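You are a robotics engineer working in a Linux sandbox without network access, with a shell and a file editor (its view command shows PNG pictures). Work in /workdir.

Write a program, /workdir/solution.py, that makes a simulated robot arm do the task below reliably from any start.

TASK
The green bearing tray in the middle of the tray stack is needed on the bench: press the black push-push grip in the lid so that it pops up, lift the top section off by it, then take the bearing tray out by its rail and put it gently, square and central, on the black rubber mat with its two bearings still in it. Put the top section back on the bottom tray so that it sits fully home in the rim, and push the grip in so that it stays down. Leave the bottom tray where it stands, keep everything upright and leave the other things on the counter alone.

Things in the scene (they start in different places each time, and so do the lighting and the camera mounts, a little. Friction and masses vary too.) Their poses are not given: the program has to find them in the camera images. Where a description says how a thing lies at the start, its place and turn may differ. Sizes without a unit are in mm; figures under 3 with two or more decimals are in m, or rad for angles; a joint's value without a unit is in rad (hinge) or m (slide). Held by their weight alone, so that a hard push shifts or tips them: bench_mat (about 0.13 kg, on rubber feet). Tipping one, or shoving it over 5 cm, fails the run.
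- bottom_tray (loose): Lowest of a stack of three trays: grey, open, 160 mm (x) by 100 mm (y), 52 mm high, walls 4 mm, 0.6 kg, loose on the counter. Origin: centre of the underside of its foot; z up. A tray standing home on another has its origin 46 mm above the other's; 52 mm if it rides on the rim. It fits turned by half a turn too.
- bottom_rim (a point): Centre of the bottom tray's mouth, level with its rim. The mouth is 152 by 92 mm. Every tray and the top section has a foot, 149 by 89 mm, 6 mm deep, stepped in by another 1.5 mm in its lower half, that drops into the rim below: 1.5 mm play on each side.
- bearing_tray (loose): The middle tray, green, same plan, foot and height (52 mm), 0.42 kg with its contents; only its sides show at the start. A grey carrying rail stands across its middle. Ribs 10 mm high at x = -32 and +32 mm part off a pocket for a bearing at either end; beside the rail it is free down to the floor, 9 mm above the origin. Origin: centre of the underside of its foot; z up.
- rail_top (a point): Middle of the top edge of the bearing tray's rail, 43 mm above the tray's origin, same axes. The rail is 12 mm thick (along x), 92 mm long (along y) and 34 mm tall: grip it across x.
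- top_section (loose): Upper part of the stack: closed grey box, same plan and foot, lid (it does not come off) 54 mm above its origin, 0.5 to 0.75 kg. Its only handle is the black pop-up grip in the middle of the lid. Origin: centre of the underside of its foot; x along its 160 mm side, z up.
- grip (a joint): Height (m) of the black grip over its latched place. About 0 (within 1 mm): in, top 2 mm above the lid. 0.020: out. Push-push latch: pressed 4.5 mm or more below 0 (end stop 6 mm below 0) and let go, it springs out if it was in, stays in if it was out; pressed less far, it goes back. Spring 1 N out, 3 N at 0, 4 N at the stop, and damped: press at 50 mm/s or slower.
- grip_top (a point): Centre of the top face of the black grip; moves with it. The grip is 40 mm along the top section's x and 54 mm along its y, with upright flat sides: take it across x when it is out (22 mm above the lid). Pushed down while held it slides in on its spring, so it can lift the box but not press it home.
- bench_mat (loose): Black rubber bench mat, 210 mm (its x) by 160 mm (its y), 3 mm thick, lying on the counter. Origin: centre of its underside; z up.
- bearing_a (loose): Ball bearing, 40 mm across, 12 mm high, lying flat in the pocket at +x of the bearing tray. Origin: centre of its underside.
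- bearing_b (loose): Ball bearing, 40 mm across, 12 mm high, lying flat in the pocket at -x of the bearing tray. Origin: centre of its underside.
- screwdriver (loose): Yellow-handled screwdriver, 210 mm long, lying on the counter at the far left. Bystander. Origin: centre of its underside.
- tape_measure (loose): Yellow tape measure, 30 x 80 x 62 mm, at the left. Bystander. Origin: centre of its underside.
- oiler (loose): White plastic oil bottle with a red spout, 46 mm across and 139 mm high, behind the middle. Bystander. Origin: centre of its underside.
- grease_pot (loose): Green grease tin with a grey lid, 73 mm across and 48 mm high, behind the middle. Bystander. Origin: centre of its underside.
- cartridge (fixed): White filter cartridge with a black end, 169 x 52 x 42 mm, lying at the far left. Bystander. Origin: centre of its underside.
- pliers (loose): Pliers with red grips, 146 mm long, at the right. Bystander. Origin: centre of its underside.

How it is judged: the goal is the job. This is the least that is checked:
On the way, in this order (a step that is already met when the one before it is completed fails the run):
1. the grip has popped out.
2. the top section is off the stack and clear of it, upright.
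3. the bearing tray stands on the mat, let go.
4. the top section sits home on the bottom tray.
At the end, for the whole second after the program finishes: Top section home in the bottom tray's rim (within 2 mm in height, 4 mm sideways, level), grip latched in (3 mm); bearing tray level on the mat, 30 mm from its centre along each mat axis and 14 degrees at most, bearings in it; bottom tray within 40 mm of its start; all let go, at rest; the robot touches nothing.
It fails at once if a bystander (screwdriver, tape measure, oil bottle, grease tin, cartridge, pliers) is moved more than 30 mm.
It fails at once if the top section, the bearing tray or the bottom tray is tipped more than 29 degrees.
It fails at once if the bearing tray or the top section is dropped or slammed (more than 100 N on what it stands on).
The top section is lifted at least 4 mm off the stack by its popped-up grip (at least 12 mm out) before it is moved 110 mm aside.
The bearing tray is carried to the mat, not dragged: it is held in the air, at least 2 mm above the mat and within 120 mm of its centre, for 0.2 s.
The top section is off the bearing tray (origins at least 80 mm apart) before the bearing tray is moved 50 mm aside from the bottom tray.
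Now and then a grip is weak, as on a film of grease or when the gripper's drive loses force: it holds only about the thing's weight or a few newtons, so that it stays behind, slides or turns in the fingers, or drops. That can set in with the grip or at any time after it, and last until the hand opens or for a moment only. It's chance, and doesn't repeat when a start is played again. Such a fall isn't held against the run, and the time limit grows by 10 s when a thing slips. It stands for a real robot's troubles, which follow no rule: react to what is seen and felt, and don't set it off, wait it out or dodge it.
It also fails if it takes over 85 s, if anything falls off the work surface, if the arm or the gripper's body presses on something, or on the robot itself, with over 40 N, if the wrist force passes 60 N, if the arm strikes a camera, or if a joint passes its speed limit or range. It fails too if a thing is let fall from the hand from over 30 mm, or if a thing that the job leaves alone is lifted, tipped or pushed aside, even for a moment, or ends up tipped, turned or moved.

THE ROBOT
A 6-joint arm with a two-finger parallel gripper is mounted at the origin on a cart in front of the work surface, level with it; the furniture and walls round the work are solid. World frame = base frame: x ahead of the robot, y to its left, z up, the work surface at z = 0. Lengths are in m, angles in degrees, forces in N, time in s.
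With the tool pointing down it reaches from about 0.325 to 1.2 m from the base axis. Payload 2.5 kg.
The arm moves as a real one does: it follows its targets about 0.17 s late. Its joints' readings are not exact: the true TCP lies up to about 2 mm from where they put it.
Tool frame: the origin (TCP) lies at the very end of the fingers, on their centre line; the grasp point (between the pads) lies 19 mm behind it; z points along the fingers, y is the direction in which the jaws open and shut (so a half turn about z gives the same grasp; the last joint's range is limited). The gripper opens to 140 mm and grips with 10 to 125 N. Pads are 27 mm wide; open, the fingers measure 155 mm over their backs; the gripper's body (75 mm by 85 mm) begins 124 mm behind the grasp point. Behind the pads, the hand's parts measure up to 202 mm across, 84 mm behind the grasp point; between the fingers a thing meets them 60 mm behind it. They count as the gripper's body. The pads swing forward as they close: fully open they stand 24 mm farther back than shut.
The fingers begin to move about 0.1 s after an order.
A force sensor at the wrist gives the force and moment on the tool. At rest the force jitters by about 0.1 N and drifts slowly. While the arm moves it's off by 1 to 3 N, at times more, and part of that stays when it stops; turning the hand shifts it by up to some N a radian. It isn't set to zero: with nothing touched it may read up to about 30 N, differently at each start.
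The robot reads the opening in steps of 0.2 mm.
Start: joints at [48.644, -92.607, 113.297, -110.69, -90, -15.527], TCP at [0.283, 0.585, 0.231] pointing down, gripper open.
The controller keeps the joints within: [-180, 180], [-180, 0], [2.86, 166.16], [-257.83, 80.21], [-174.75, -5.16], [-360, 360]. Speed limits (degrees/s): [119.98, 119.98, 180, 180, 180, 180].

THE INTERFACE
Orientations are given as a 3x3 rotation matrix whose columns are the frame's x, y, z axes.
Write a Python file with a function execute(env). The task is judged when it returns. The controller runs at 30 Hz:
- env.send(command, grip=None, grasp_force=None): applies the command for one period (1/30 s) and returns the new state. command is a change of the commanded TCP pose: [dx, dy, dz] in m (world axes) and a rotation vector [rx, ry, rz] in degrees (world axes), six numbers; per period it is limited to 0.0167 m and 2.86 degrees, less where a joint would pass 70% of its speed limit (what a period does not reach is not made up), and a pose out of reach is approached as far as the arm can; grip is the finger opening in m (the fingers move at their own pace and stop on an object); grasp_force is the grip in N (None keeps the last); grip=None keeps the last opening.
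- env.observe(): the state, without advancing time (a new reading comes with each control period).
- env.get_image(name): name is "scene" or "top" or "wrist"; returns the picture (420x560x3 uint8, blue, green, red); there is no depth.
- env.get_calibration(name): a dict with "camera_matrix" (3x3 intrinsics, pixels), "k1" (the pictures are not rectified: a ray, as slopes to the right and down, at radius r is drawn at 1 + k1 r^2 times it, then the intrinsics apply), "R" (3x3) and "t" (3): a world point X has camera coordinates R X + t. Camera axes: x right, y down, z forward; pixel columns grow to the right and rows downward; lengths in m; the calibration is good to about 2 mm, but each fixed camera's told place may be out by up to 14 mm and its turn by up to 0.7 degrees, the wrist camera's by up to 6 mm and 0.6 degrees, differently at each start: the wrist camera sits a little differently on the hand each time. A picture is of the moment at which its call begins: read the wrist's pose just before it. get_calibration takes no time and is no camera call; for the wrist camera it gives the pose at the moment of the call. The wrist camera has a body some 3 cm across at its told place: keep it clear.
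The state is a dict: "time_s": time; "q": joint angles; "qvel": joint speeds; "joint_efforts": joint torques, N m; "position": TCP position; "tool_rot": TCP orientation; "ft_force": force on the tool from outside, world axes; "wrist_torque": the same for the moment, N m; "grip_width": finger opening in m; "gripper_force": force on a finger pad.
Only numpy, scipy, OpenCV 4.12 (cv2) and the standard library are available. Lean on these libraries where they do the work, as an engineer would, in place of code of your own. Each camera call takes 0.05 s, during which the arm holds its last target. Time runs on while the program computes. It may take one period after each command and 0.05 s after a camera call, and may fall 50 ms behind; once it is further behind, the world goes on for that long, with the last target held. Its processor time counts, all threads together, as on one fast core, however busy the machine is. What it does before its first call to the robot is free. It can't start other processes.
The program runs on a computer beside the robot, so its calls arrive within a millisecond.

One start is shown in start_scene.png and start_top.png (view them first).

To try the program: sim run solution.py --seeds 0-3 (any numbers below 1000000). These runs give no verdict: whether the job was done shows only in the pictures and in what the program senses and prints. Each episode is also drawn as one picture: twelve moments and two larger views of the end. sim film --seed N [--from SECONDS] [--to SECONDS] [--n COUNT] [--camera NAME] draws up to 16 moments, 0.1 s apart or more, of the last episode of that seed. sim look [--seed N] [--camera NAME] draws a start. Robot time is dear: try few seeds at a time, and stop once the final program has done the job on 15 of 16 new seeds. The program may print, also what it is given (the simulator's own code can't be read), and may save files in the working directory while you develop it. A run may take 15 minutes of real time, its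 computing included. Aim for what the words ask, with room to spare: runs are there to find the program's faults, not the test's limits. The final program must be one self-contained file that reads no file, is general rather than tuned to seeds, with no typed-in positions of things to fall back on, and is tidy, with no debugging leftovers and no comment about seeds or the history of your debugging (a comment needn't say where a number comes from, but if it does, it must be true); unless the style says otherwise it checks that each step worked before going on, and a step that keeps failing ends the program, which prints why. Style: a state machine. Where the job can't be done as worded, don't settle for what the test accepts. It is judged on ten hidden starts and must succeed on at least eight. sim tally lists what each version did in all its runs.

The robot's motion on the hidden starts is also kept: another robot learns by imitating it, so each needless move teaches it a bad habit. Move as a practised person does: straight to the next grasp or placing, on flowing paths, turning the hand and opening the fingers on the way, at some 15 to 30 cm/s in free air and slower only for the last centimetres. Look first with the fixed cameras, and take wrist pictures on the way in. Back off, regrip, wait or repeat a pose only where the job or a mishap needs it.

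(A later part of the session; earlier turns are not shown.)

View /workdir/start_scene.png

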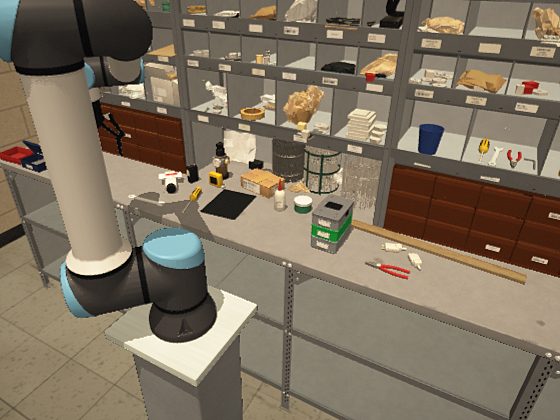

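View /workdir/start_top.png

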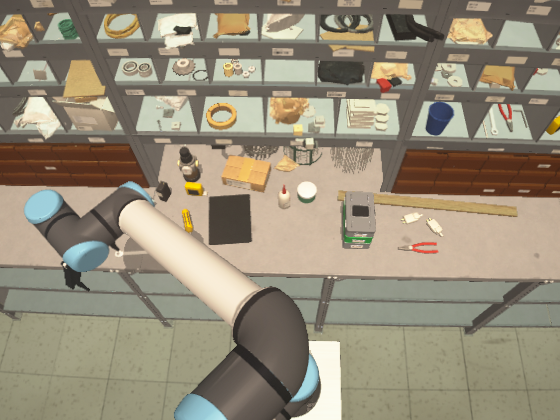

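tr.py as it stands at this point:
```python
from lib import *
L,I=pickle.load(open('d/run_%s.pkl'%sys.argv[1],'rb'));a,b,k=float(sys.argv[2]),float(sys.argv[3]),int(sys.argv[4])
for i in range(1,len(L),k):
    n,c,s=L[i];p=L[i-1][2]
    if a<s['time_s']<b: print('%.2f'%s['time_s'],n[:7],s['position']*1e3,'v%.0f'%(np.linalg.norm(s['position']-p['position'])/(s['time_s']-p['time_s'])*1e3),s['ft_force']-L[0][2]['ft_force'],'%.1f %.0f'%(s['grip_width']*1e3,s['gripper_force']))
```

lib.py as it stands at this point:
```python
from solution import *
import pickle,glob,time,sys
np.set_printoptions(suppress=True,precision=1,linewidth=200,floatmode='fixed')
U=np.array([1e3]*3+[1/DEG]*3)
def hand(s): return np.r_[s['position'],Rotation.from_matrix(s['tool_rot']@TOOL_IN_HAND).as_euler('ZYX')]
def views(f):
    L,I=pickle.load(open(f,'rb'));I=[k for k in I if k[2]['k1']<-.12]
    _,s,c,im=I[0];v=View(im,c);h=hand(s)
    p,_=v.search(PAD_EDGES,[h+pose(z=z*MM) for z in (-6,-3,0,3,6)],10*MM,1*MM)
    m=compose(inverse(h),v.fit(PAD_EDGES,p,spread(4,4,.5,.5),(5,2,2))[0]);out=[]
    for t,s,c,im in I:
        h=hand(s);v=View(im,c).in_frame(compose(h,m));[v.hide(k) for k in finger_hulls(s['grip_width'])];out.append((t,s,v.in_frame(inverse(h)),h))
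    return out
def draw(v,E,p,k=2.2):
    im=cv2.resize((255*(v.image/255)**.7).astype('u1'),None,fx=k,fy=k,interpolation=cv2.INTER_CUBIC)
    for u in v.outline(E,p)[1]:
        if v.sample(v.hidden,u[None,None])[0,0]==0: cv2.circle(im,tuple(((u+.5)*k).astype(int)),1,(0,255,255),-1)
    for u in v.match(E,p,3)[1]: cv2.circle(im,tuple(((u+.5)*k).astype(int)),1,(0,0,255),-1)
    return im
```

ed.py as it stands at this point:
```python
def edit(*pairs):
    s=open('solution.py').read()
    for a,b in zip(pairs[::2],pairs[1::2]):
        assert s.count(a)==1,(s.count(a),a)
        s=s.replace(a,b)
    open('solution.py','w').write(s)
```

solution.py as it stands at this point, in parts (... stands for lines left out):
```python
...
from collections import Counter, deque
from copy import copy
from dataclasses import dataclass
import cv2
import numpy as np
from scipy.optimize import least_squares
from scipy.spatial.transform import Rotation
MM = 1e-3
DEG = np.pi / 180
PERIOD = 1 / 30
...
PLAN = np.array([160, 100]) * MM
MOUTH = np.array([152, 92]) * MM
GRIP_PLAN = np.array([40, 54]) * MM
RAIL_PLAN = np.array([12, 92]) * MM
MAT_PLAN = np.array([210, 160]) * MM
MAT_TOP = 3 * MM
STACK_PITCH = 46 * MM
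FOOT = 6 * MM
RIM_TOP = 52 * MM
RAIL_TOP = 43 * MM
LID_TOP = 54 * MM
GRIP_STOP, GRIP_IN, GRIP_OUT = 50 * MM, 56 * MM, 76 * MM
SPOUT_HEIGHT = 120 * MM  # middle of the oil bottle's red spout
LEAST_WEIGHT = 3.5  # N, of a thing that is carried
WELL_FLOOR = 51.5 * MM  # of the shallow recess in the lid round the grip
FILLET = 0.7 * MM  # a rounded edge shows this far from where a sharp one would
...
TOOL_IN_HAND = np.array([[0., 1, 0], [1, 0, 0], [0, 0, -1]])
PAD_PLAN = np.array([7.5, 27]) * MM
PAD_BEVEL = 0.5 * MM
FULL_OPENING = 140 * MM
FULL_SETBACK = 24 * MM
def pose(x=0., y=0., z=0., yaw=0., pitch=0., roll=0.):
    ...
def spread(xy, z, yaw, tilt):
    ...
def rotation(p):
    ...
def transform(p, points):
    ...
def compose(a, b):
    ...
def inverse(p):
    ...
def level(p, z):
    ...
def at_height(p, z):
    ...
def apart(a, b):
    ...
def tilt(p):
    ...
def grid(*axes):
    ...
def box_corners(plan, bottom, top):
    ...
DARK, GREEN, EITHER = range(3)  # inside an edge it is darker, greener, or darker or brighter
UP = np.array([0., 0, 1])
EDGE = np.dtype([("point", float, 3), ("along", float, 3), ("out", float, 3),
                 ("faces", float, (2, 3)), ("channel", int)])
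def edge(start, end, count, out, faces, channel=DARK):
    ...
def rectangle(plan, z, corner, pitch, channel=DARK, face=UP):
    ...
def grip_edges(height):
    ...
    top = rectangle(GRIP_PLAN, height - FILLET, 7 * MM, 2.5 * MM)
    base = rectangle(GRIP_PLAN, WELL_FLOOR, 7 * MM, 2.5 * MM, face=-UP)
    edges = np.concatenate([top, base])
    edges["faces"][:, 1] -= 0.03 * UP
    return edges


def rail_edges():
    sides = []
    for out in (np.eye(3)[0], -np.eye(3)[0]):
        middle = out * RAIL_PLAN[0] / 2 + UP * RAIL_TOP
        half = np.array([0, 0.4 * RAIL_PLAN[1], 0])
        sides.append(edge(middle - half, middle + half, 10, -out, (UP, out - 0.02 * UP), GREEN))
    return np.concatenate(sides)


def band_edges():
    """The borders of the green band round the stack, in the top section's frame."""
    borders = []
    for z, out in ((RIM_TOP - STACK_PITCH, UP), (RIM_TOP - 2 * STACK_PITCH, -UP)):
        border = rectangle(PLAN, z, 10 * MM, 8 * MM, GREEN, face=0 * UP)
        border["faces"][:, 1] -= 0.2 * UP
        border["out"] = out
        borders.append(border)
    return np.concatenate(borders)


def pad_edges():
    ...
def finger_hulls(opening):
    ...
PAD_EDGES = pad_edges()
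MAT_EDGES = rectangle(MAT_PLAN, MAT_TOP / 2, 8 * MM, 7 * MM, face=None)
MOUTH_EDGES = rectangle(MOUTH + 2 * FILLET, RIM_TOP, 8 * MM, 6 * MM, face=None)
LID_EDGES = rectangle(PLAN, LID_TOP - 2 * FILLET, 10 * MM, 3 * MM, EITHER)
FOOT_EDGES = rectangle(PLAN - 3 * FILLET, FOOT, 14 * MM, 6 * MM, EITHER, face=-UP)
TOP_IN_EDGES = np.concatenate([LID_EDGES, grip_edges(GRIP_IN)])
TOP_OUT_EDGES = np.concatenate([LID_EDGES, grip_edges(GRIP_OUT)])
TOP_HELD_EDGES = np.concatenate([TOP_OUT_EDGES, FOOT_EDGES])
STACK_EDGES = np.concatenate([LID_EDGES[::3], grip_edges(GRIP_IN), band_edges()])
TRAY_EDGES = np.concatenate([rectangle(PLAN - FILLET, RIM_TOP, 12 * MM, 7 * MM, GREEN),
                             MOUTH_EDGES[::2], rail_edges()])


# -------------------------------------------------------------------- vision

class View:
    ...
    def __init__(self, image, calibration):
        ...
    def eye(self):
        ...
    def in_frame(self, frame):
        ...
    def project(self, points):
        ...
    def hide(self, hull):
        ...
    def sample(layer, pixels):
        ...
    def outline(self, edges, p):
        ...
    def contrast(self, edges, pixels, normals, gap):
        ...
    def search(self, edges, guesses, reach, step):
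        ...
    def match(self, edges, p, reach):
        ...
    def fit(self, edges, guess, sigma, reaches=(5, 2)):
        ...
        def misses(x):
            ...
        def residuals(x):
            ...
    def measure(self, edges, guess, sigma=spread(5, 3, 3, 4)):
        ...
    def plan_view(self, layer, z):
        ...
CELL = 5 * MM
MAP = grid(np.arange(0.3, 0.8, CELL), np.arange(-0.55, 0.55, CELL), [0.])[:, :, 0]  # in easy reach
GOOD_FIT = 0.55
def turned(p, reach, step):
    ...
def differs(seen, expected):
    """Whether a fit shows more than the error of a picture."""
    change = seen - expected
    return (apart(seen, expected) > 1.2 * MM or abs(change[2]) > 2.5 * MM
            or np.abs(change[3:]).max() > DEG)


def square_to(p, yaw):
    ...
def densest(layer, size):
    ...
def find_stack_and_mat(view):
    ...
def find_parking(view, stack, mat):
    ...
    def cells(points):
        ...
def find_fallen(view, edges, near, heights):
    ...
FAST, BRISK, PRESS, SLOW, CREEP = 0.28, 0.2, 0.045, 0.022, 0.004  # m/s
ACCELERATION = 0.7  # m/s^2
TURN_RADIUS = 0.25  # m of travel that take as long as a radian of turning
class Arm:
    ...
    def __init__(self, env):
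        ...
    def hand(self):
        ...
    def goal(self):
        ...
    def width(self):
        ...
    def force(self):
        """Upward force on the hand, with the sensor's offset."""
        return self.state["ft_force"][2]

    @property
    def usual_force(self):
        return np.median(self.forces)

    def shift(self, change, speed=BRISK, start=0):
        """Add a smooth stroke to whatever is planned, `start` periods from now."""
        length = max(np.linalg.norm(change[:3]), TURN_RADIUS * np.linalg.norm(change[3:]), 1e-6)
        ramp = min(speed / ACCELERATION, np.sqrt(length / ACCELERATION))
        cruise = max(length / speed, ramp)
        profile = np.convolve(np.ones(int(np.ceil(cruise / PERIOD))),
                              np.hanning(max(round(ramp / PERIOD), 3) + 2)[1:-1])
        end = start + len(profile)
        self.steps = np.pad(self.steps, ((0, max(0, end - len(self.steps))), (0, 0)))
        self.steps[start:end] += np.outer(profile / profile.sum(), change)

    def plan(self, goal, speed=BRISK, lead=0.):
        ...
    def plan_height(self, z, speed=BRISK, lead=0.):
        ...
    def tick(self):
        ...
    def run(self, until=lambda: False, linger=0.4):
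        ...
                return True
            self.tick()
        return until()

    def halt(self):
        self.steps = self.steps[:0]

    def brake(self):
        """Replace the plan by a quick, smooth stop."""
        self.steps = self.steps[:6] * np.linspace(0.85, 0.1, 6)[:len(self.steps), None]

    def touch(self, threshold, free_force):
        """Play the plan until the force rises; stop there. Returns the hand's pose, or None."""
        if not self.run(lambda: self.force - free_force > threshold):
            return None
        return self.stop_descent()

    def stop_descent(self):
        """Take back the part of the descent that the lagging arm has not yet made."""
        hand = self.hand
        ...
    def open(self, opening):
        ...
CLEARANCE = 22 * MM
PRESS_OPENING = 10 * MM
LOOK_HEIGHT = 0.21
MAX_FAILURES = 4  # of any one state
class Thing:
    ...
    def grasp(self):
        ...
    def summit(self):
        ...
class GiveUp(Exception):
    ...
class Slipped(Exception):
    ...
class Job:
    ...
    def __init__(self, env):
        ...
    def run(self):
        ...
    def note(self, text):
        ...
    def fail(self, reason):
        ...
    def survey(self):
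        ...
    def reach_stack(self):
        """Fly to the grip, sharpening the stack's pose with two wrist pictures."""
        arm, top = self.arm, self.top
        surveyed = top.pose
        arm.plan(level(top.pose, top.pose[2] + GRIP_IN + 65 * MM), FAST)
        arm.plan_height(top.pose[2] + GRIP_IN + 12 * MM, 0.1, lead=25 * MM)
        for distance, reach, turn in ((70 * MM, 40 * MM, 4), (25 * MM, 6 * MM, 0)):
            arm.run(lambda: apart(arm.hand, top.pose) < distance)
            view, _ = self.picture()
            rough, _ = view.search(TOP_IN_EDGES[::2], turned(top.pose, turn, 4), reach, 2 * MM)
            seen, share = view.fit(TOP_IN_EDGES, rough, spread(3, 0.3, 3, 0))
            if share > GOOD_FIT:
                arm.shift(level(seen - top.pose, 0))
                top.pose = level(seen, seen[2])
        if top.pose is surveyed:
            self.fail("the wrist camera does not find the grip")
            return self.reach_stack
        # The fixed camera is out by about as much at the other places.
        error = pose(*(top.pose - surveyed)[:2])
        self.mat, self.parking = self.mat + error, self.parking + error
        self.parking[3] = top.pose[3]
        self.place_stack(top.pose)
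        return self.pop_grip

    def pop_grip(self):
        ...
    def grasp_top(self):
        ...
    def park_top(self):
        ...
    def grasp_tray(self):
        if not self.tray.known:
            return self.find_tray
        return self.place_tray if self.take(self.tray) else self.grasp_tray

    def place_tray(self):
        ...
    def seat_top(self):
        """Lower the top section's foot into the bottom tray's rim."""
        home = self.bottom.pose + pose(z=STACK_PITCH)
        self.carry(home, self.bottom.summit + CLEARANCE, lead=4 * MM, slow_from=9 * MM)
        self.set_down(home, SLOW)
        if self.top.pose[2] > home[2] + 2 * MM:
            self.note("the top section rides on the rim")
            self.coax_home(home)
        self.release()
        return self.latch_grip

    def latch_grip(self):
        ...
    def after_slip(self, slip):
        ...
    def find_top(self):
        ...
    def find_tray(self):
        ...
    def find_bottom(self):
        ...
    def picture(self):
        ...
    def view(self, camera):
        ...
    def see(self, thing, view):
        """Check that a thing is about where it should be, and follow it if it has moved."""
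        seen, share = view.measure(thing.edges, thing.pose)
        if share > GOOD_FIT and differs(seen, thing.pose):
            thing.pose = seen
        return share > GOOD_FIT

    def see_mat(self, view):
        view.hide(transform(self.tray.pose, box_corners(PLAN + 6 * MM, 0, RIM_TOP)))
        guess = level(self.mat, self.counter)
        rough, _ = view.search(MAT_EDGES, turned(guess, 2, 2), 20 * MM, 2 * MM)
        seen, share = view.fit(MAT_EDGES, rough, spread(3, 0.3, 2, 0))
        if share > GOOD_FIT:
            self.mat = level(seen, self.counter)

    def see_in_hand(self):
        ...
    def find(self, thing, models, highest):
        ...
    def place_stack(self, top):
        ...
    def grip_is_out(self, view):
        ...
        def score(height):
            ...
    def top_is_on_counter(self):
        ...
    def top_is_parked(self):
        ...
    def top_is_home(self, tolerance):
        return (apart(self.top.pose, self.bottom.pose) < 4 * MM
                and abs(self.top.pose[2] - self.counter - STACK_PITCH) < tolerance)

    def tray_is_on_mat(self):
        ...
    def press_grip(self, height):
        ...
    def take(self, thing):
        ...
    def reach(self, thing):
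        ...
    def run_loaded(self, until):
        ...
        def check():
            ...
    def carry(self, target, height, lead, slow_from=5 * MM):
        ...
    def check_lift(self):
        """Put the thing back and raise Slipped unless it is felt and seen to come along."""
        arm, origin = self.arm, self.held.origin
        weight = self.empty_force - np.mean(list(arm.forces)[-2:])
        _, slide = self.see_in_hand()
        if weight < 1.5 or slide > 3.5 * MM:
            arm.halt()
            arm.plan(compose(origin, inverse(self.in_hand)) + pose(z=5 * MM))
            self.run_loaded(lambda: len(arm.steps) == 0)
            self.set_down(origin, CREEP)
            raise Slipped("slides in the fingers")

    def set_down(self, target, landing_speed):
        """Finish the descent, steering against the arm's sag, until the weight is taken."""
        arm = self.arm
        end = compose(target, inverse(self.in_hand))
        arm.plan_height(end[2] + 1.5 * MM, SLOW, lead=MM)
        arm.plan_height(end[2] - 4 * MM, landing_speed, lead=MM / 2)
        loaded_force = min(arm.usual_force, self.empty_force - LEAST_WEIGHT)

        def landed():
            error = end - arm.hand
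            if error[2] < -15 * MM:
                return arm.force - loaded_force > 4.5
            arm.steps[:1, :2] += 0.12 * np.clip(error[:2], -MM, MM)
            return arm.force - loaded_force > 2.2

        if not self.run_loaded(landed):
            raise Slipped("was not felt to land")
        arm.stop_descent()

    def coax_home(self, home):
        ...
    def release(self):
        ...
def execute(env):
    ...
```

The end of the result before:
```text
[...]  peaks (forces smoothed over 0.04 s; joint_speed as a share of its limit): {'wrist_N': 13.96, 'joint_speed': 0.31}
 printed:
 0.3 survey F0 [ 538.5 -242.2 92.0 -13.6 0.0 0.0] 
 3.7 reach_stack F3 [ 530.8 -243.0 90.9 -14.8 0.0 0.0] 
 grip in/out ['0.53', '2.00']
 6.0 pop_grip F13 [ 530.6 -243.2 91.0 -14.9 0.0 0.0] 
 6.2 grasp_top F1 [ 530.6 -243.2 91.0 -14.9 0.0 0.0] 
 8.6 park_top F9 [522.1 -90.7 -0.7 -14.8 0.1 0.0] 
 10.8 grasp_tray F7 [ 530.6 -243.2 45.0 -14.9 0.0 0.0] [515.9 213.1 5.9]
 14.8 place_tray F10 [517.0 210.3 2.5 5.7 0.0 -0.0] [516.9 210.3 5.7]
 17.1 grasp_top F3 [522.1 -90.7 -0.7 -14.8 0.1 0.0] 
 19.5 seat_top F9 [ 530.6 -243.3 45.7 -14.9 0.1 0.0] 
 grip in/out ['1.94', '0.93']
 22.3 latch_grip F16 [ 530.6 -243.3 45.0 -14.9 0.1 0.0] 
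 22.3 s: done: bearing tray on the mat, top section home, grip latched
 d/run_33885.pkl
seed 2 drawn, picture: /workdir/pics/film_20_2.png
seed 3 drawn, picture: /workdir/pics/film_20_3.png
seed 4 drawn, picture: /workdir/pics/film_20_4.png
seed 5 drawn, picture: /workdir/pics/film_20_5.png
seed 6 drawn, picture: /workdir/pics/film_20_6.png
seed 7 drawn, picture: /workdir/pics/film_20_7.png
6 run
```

```bash
cd /workdir; python3 tr.py 12281 10.6 12 1 | tr -s ' '; cat > t6.py <<'E'
from lib import *
FR=pose(0.3 * MM, 4 * MM, 5 * MM, 0.2 * DEG, 0, 4 * DEG)
R=[]
for f in ('36379','12281','27729','35432','12388','33885'):
    for i,(t,s,v,h) in enumerate(views('d/run_%s.pkl'%f)):
        if t in('park_top','seat_top'):
            w=v.in_frame(h);p,q=w.measure(TOP_HELD_EDGES,pose(z=-.058),FR);print(f,i,t,p*U,'%.2f'%q)
            if (f,t)in(('36379','seat_top'),('12281','park_top'),('27729','park_top')):R.append(draw(w,TOP_HELD_EDGES,p)[260:840,240:980])
        if f=='12281' and t=='place_tray': R.append(draw(v.in_frame(h),TRAY_EDGES,pose(z=-.0255))[260:840,240:980])
        if f=='36379' and t=='pop_grip': R.append(draw(v,TOP_OUT_EDGES,np.array([564.6,244.1,91.0,-12.3,0,0])/U)[260:840,240:980])
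        if f=='36379' and t=='grasp_tray': R.append(draw(v,TRAY_EDGES,np.array([564.6,244.1,45.0,-12.3,0,0])/U)[260:840,240:980])
cv2.imwrite('W.png',np.vstack([np.hstack(R[i:i+3]) for i in (0,3,6)]))
E
python3 t6.py
```

View /workdir/W.png

```text
10.62 grasp_t [ 550.6 -252.5 64.3] v35 [-0.4 -0.2 -1.4] 33.9 0
10.66 grasp_t [ 550.6 -252.5 63.5] v23 [-0.4 0.1 -0.8] 33.9 0
10.69 grasp_t [ 550.6 -252.6 63.0] v14 [-0.3 0.1 -0.4] 33.9 0
10.72 grasp_t [ 550.7 -252.5 62.7] v10 [ 0.1 0.1 -0.7] 33.9 0
10.76 grasp_t [ 550.7 -252.6 62.5] v7 [-0.2 0.1 -0.6] 28.2 0
10.79 grasp_t [ 550.7 -252.6 62.3] v5 [-0.4 0.2 -0.4] 19.9 0
10.82 grasp_t [ 550.7 -252.6 62.2] v3 [-8.2 1.8 9.8] 11.7 6
10.86 grasp_t [ 550.8 -252.7 62.3] v6 [-0.5 0.8 4.7] 11.0 25
10.89 place_t [ 550.9 -252.7 62.3] v1 [-1.9 1.0 4.4] 11.0 25
10.93 place_t [ 550.9 -252.7 62.3] v1 [-2.1 1.2 4.9] 11.0 25
10.96 place_t [ 550.9 -252.8 62.3] v2 [-1.0 0.4 2.3] 11.0 25
10.99 place_t [ 550.8 -252.7 62.4] v5 [ 0.2 -0.3 -4.1] 11.0 24
11.03 place_t [ 550.6 -252.5 62.7] v11 [ 0.1 -0.0 -2.8] 11.0 24
11.06 place_t [ 550.6 -252.5 63.6] v28 [ 0.1 0.4 -2.9] 11.0 24
11.09 place_t [ 550.5 -252.4 65.2] v49 [ 0.3 0.1 -3.3] 11.4 14
11.12 place_t [ 550.5 -252.4 67.8] v76 [ 0.8 0.8 -3.3] 11.4 11
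11.16 place_t [ 550.5 -252.4 71.1] v101 [ 0.1 0.5 -2.7] 11.4 10
11.24 place_t [ 550.7 -252.6 81.8] v128 [-2.0 0.7 0.3] 11.4 8
11.28 place_t [ 550.8 -252.7 85.5] v112 [-1.3 0.3 0.0] 11.4 7
11.31 place_t [ 551.0 -252.9 88.3] v83 [-1.1 0.3 0.4] 11.4 3
11.34 place_t [ 551.1 -252.8 90.0] v52 [-0.3 -0.1 1.5] 1.8 0
11.38 place_t [ 551.2 -252.7 90.7] v22 [-0.1 0.2 1.5] 0.2 0
11.41 place_t [ 551.2 -252.6 90.3] v12 [-0.1 0.3 1.0] 0.0 0
11.44 place_t [ 551.2 -252.3 89.1] v38 [-0.6 0.3 0.6] 0.0 0
11.47 place_t [ 551.1 -252.0 87.5] v49 [-9.9 6.8 46.5] 5.3 26
11.51 place_t [ 552.5 -252.3 87.2] v42 [13.8 15.8 45.1] 10.3 23
11.54 place_t [ 554.1 -253.0 87.0] v54 [13.0 4.1 51.9] 21.8 26
11.57 place_t [ 554.9 -253.4 86.7] v29 [18.8 3.9 53.2] 30.5 26
11.61 place_t [ 555.3 -253.7 86.3] v18 [14.5 8.9 66.2] 33.4 33
36379 4 park_top [ -0.1   0.2 -58.9  -0.0   0.0   0.0] 0.74
36379 5 park_top [ -0.3  -0.4 -59.9  -0.3   0.0   0.0] 0.79
36379 11 seat_top [ -0.1  -1.3 -59.0   0.0   0.0   0.0] 0.97
36379 12 seat_top [ -0.0  -1.3 -59.1   0.0   0.0   0.0] 0.74
12281 4 park_top [  0.2  -0.1 -58.7  -0.0   0.0   0.0] 0.83
12281 5 park_top [ -0.1  -0.3 -59.0   0.1   0.0   0.0] 0.71
27729 4 park_top [ -0.0  -0.3 -58.9   0.2   0.0   0.0] 0.89
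27729 5 park_top [ -0.1  -0.7 -59.3   0.3   0.0   0.0] 0.84
27729 11 seat_top [  0.0  -0.6 -59.6   0.3   0.0   0.0] 0.88
27729 12 seat_top [ -0.0  -0.6 -59.5   0.3   0.0   0.0] 0.89
35432 4 park_top [  0.0  -1.0 -59.0   0.1   0.0   0.0] 0.95
35432 5 park_top [ -0.0  -1.1 -59.2   0.2   0.0   0.0] 0.99
35432 11 seat_top [  0.1  -0.5 -59.3   0.1   0.0   0.0] 0.90
35432 12 seat_top [  0.1  -0.5 -59.4   0.1   0.0   0.0] 0.97
12388 4 park_top [ -0.0  -0.6 -59.2  -0.0   0.0   0.0] 0.80
12388 5 park_top [  0.1  -0.8 -59.2   0.3   0.0   0.0] 1.00
12388 11 seat_top [  0.1  -0.5 -60.0   0.2   0.0   0.0] 0.95
12388 12 seat_top [  0.1  -0.4 -60.2   0.1   0.0   0.0] 0.98
33885 4 park_top [  0.0  -0.6 -59.3  -0.0   0.0   0.0] 0.84
33885 5 park_top [  0.2  -0.5 -59.3   0.3   0.0   0.0] 0.84
33885 11 seat_top [  0.1  -0.4 -59.6   0.1   0.0   0.0] 0.97
33885 12 seat_top [  0.3  -0.7 -60.0   0.3   0.0   0.0] 0.85
```

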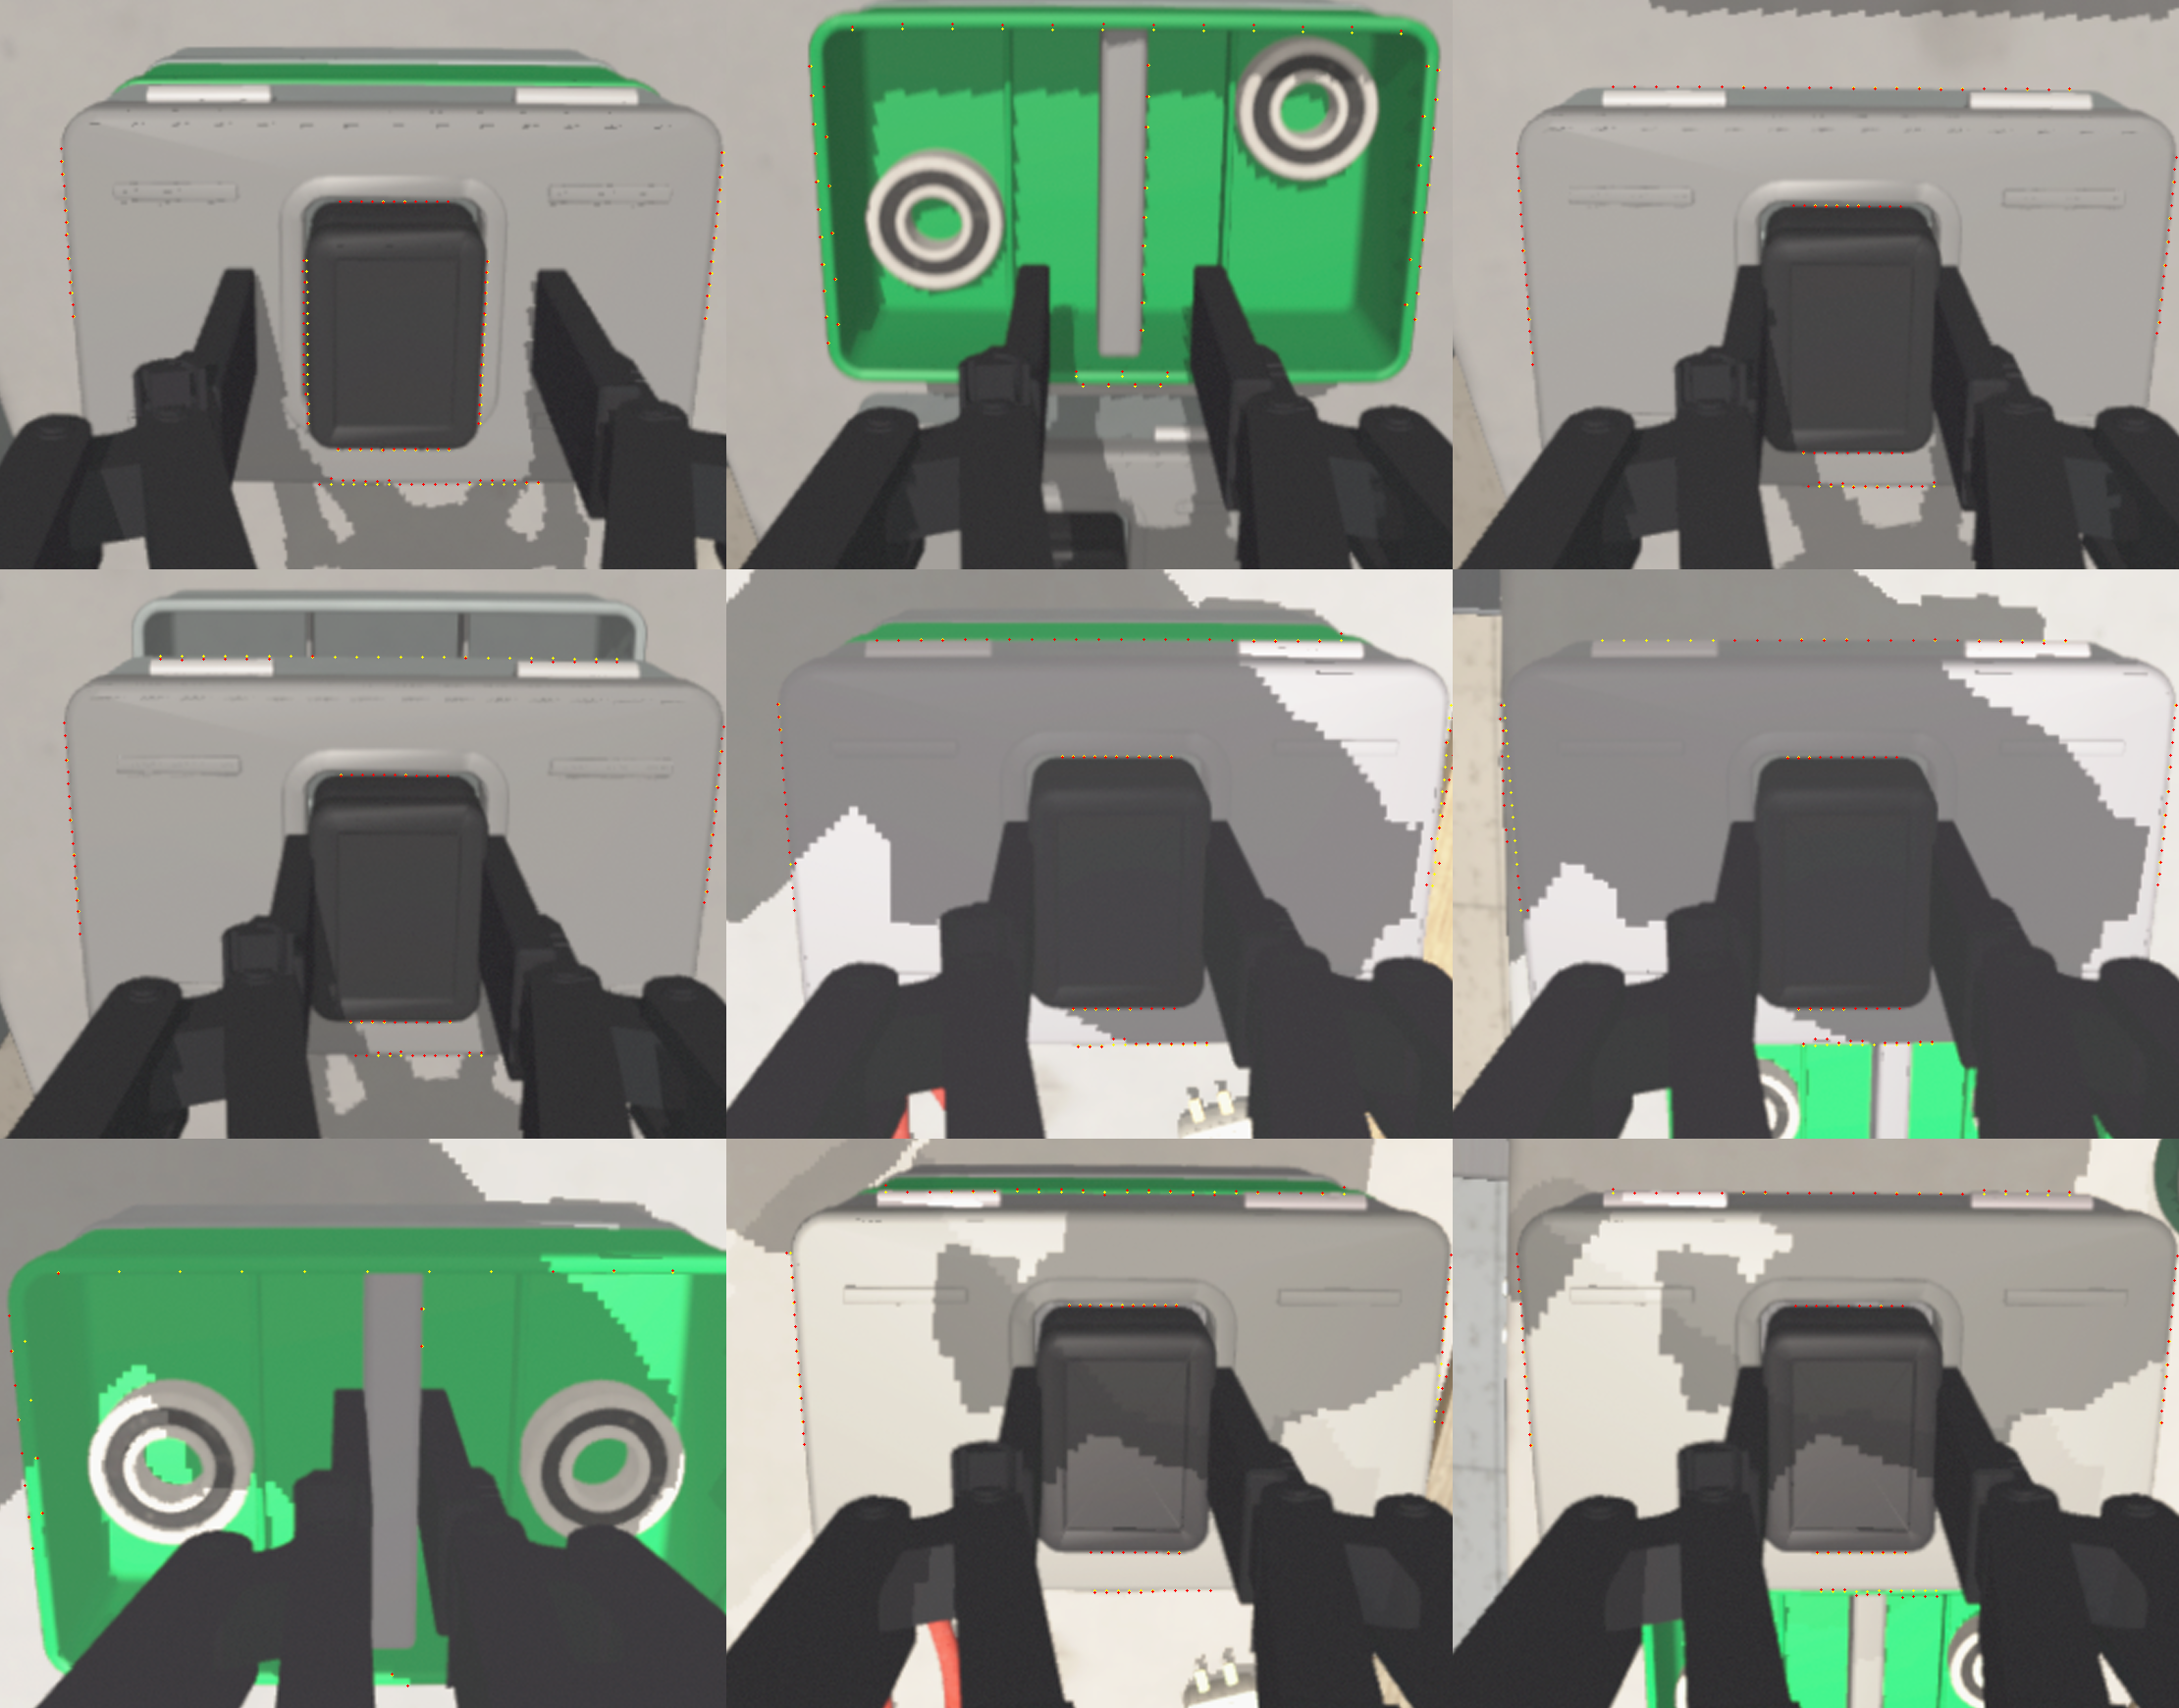

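```bash
cd /workdir; python3 - <<'E'
from ed import edit
s=open('solution.py').read()
def between(a,b): i=s.index(a); return s[i:s.index(b,i)]
edit(between("def rail_edges","def band_edges"),'''def rail_edges():
    """The long sides of the grey rail's outline, with the green tray inside each edge."""
    edges = np.concatenate([rectangle(RAIL_PLAN, RAIL_TOP, 6 * MM, 5 * MM, GREEN),
                            rectangle(RAIL_PLAN, TRAY_FLOOR, 6 * MM, 5 * MM, GREEN, face=-UP)])
    edges["faces"][:, 1] -= 0.02 * UP
    edges["out"] *= -1
    return edges[edges["out"][:, 0] != 0]


''',
"RAIL_TOP = 43","TRAY_FLOOR = 9 * MM\nRAIL_TOP = 43",
between("TRAY_EDGES =","\n\n\n# ---"),'''TRAY_EDGES = np.concatenate([rectangle(PLAN - FILLET, RIM_TOP, 10 * MM, 4 * MM, GREEN),
                             rectangle(PLAN - 3 * FILLET, FOOT, 14 * MM, 5 * MM, GREEN, face=-UP),
                             rail_edges()])''',
"apart(seen, expected) > 1.2 * MM","apart(seen, expected) > 1.5 * MM",
between("        if share > GOOD_FIT and differs(seen, thing.pose)","        return share > GOOD"),'''        if share > GOOD_FIT:
            felt_height_holds = abs(seen[2] - thing.pose[2]) < 2.5 * MM
            thing.pose = at_height(seen, thing.pose[2]) if felt_height_holds else seen
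''',
"and follow it if it has moved.","and refine its pose.",
between("    def brake(","    def touch("),'''    def brake(self):
        """Replace the plan by a quick, smooth stop; a descent ends at once."""
        slowing = self.steps[:6] * np.linspace(0.85, 0.1, 6)[:len(self.steps), None]
        slowing[:, 2] = np.maximum(slowing[:, 2], 0)
        self.stop_descent()
        self.add(slowing)

''',
"""        end = start + len(profile)
        self.steps = np.pad(self.steps, ((0, max(0, end - len(self.steps))), (0, 0)))
        self.steps[start:end] += np.outer(profile / profile.sum(), change)
""","""        self.add(np.outer(profile / profile.sum(), change), start)
""",
"    def shift(",'''    def add(self, steps, start=0):
        end = start + len(steps)
        self.steps = np.pad(self.steps, ((0, max(0, end - len(self.steps))), (0, 0)))
        self.steps[start:end] += steps

    def shift(''',
between("        if weight < 1.5 or","    def set_down("),'''        firm = arm.state["gripper_force"] > 0.6 * self.held.squeeze
        if firm and weight > 1.5 and slide < 3.5 * MM:
            return
        arm.halt()
        arm.plan(at_height(compose(origin, inverse(self.in_hand)), arm.goal[2]))
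        self.run_loaded(lambda: abs(arm.hand[2] - arm.goal[2]) < MM)
        self.see_in_hand()
        self.run_loaded(lambda: True)
        if self.held.pose[2] > origin[2] + 3 * MM:
            over = compose(origin, inverse(self.in_hand))
            arm.plan(at_height(over, min(over[2] + 5 * MM, arm.goal[2])), PRESS)
            self.set_down(origin, CREEP)
        raise Slipped("slides in the fingers")

''',
"        return self.place_tray if self.take(self.tray) else self.grasp_tray","""        if not self.take(self.tray):
            return self.grasp_tray
        if self.bottom.known and apart(self.tray.pose, self.bottom.pose) < 3 * MM:
            self.bottom.pose = level(self.tray.pose, self.counter)  # green outlines are the sharpest
        return self.place_tray""",
"""        if self.top.pose[2] > home[2] + 2 * MM:
""","""        if not self.top_is_home(2 * MM):
            self.see_in_hand()
        if self.top.pose[2] > home[2] + 2 * MM:
""",
"self.bottom.pose) < 4 * MM","self.bottom.pose) < 8 * MM")
E
cat > t7.py <<'E'
from lib import *
P={'36379':[564.6,244.1,45,-12.3],'12281':[550.8,-252.6,45,3.4],'27729':[545.1,-245.5,45,4.6],'35432':[586.4,166.4,45.1,-8.2],'12388':[556.5,243.5,45,9.8],'33885':[530.6,-243.2,45,-14.9],'28810':[584.6,149.1,45.1,-23.6],'45415':[541.3,-192,45,9.8]}
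FR=pose(0.3 * MM, 4 * MM, 5 * MM, 0.2 * DEG, 0, 4 * DEG)
for f,p in P.items():
    p=np.r_[p,0,0]/U
    for i,(t,s,v,h) in enumerate(views('d/run_%s.pkl'%f)):
        if t=='grasp_tray':
            b,q=v.measure(TRAY_EDGES,p);pt,tg,n,_=v.match(TRAY_EDGES,b,3);m=-((v.project(transform(b,pt))-tg)*n).sum(1)
            print(f,'tray',(b-p)*U,'%.2f'%q,{round(z*1e3,1):round(float(np.median(m[pt[:,2]==z])),1) for z in np.unique(pt[:,2]).tolist()})
        if t=='place_tray' and s['grip_width']<.02: b,q=v.in_frame(h).measure(TRAY_EDGES,pose(z=-.017),FR);print('       held',b*U,'%.2f'%q)
        if t=='seat_top' and apart(h,p)<.03:
            v.hide(transform(h,box_corners(PLAN+.002,-.052,-.004)));b,q=v.fit(MOUTH_EDGES,p-pose(z=.046),spread(3,.2,2,0))
            if q: print('    bottom',(b-p)*U,'%.2f'%q)
E
python3 t7.py
```

```text
36379 tray [-0.3  0.1 -0.1 -0.0  0.0  0.0] 0.99 {6.0: -0.2, 9.0: 0.2, 43.0: 0.0, 52.0: 0.1}
       held [ -0.1  -1.5 -17.1   0.0   0.0   0.0] 1.00
       held [ -0.1  -1.3 -17.0   0.0   0.0   0.0] 1.00
    bottom [ -0.1   0.7 -46.1   0.1   0.0   0.0] 1.00
12281 tray [-0.1 -0.3  0.2 -0.0  0.0  0.0] 0.99 {6.0: -0.1, 9.0: 0.3, 43.0: 0.3, 52.0: 0.2}
       held [ -0.1  -0.3 -25.5   0.1   0.0   0.0] 0.98
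27729 tray [ 0.2 -0.4 -0.1  0.2  0.0  0.0] 0.99 {6.0: -0.1, 9.0: 0.6, 43.0: 0.2, 52.0: 0.1}
       held [ -0.2  -0.2 -17.0   0.1   0.0   0.0] 0.98
       held [ -0.1  -0.0 -17.1   0.1   0.0   0.0] 0.98
35432 tray [-0.4 -2.3  0.1  0.1  0.0  0.0] 0.92 {6.0: 0.0, 9.0: 0.2, 43.0: 0.3, 52.0: 0.0}
       held [ -0.2  -0.6 -17.1   0.1   0.0   0.0] 1.00
       held [ -0.2  -0.5 -17.1   0.0   0.0   0.0] 1.00
    bottom [  0.0   0.1 -46.0   0.2   0.0   0.0] 1.00
12388 tray [ 0.2 -2.4  0.1  0.2  0.0  0.0] 0.93 {6.0: -0.0, 9.0: 0.2, 43.0: 0.3, 52.0: 0.0}
       held [ -0.1  -0.3 -17.1   0.1   0.0   0.0] 0.98
       held [ -0.1  -0.1 -17.1   0.1   0.0   0.0] 0.98
    bottom [ -0.1   0.2 -46.0   0.2   0.0   0.0] 0.96
33885 tray [-0.1 -0.5 -0.2  0.1  0.0  0.0] 0.99 {6.0: -0.1, 9.0: 0.1, 43.0: 0.2, 52.0: 0.2}
       held [ -0.1  -0.4 -17.1   0.1   0.0   0.0] 1.00
       held [ -0.0  -0.1 -17.1   0.1   0.0   0.0] 1.00
28810 tray [-1.4 -2.6  0.2 -0.1  0.0  0.0] 0.93 {6.0: -0.0, 9.0: 0.0, 43.0: -0.0, 52.0: -0.0}
       held [ -0.1  -0.5 -17.1   0.0   0.0   0.0] 0.98
    bottom [ -0.2  -0.0 -46.0  -0.1   0.0   0.0] 1.00
45415 tray [-0.0 -0.4  0.0  0.1  0.0  0.0] 1.00 {6.0: -0.1, 43.0: 0.1, 52.0: 0.0}
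       held [  0.0   0.0 -16.9  -0.0   0.0   0.0] 1.00
/workdir/solution.py:120: RuntimeWarning: invalid value encountered in divide
  samples["along"] = (end - start) / np.linalg.norm(end - start)
```

```bash
cd /workdir; cat > t8.py <<'E'
from lib import *
P={'35432':[586.4,166.4,45.1,-8.2],'12388':[556.5,243.5,45,9.8]}
R=[]
for f,p in P.items():
    p=np.r_[p,0,0]/U
    for i,(t,s,v,h) in enumerate(views('d/run_%s.pkl'%f)):
        if t=='grasp_tray': print(transform(inverse(p),v.eye)*1e3);R.append(draw(v,TRAY_EDGES,p,3)[280:950,380:1330])
cv2.imwrite('W.png',np.hstack(R))
E
python3 t8.py
```

View /workdir/W.png

```text
[-14.4  64.6 303.2]
[-16.2  66.6 293.8]
/workdir/solution.py:120: RuntimeWarning: invalid value encountered in divide
  samples["along"] = (end - start) / np.linalg.norm(end - start)
```

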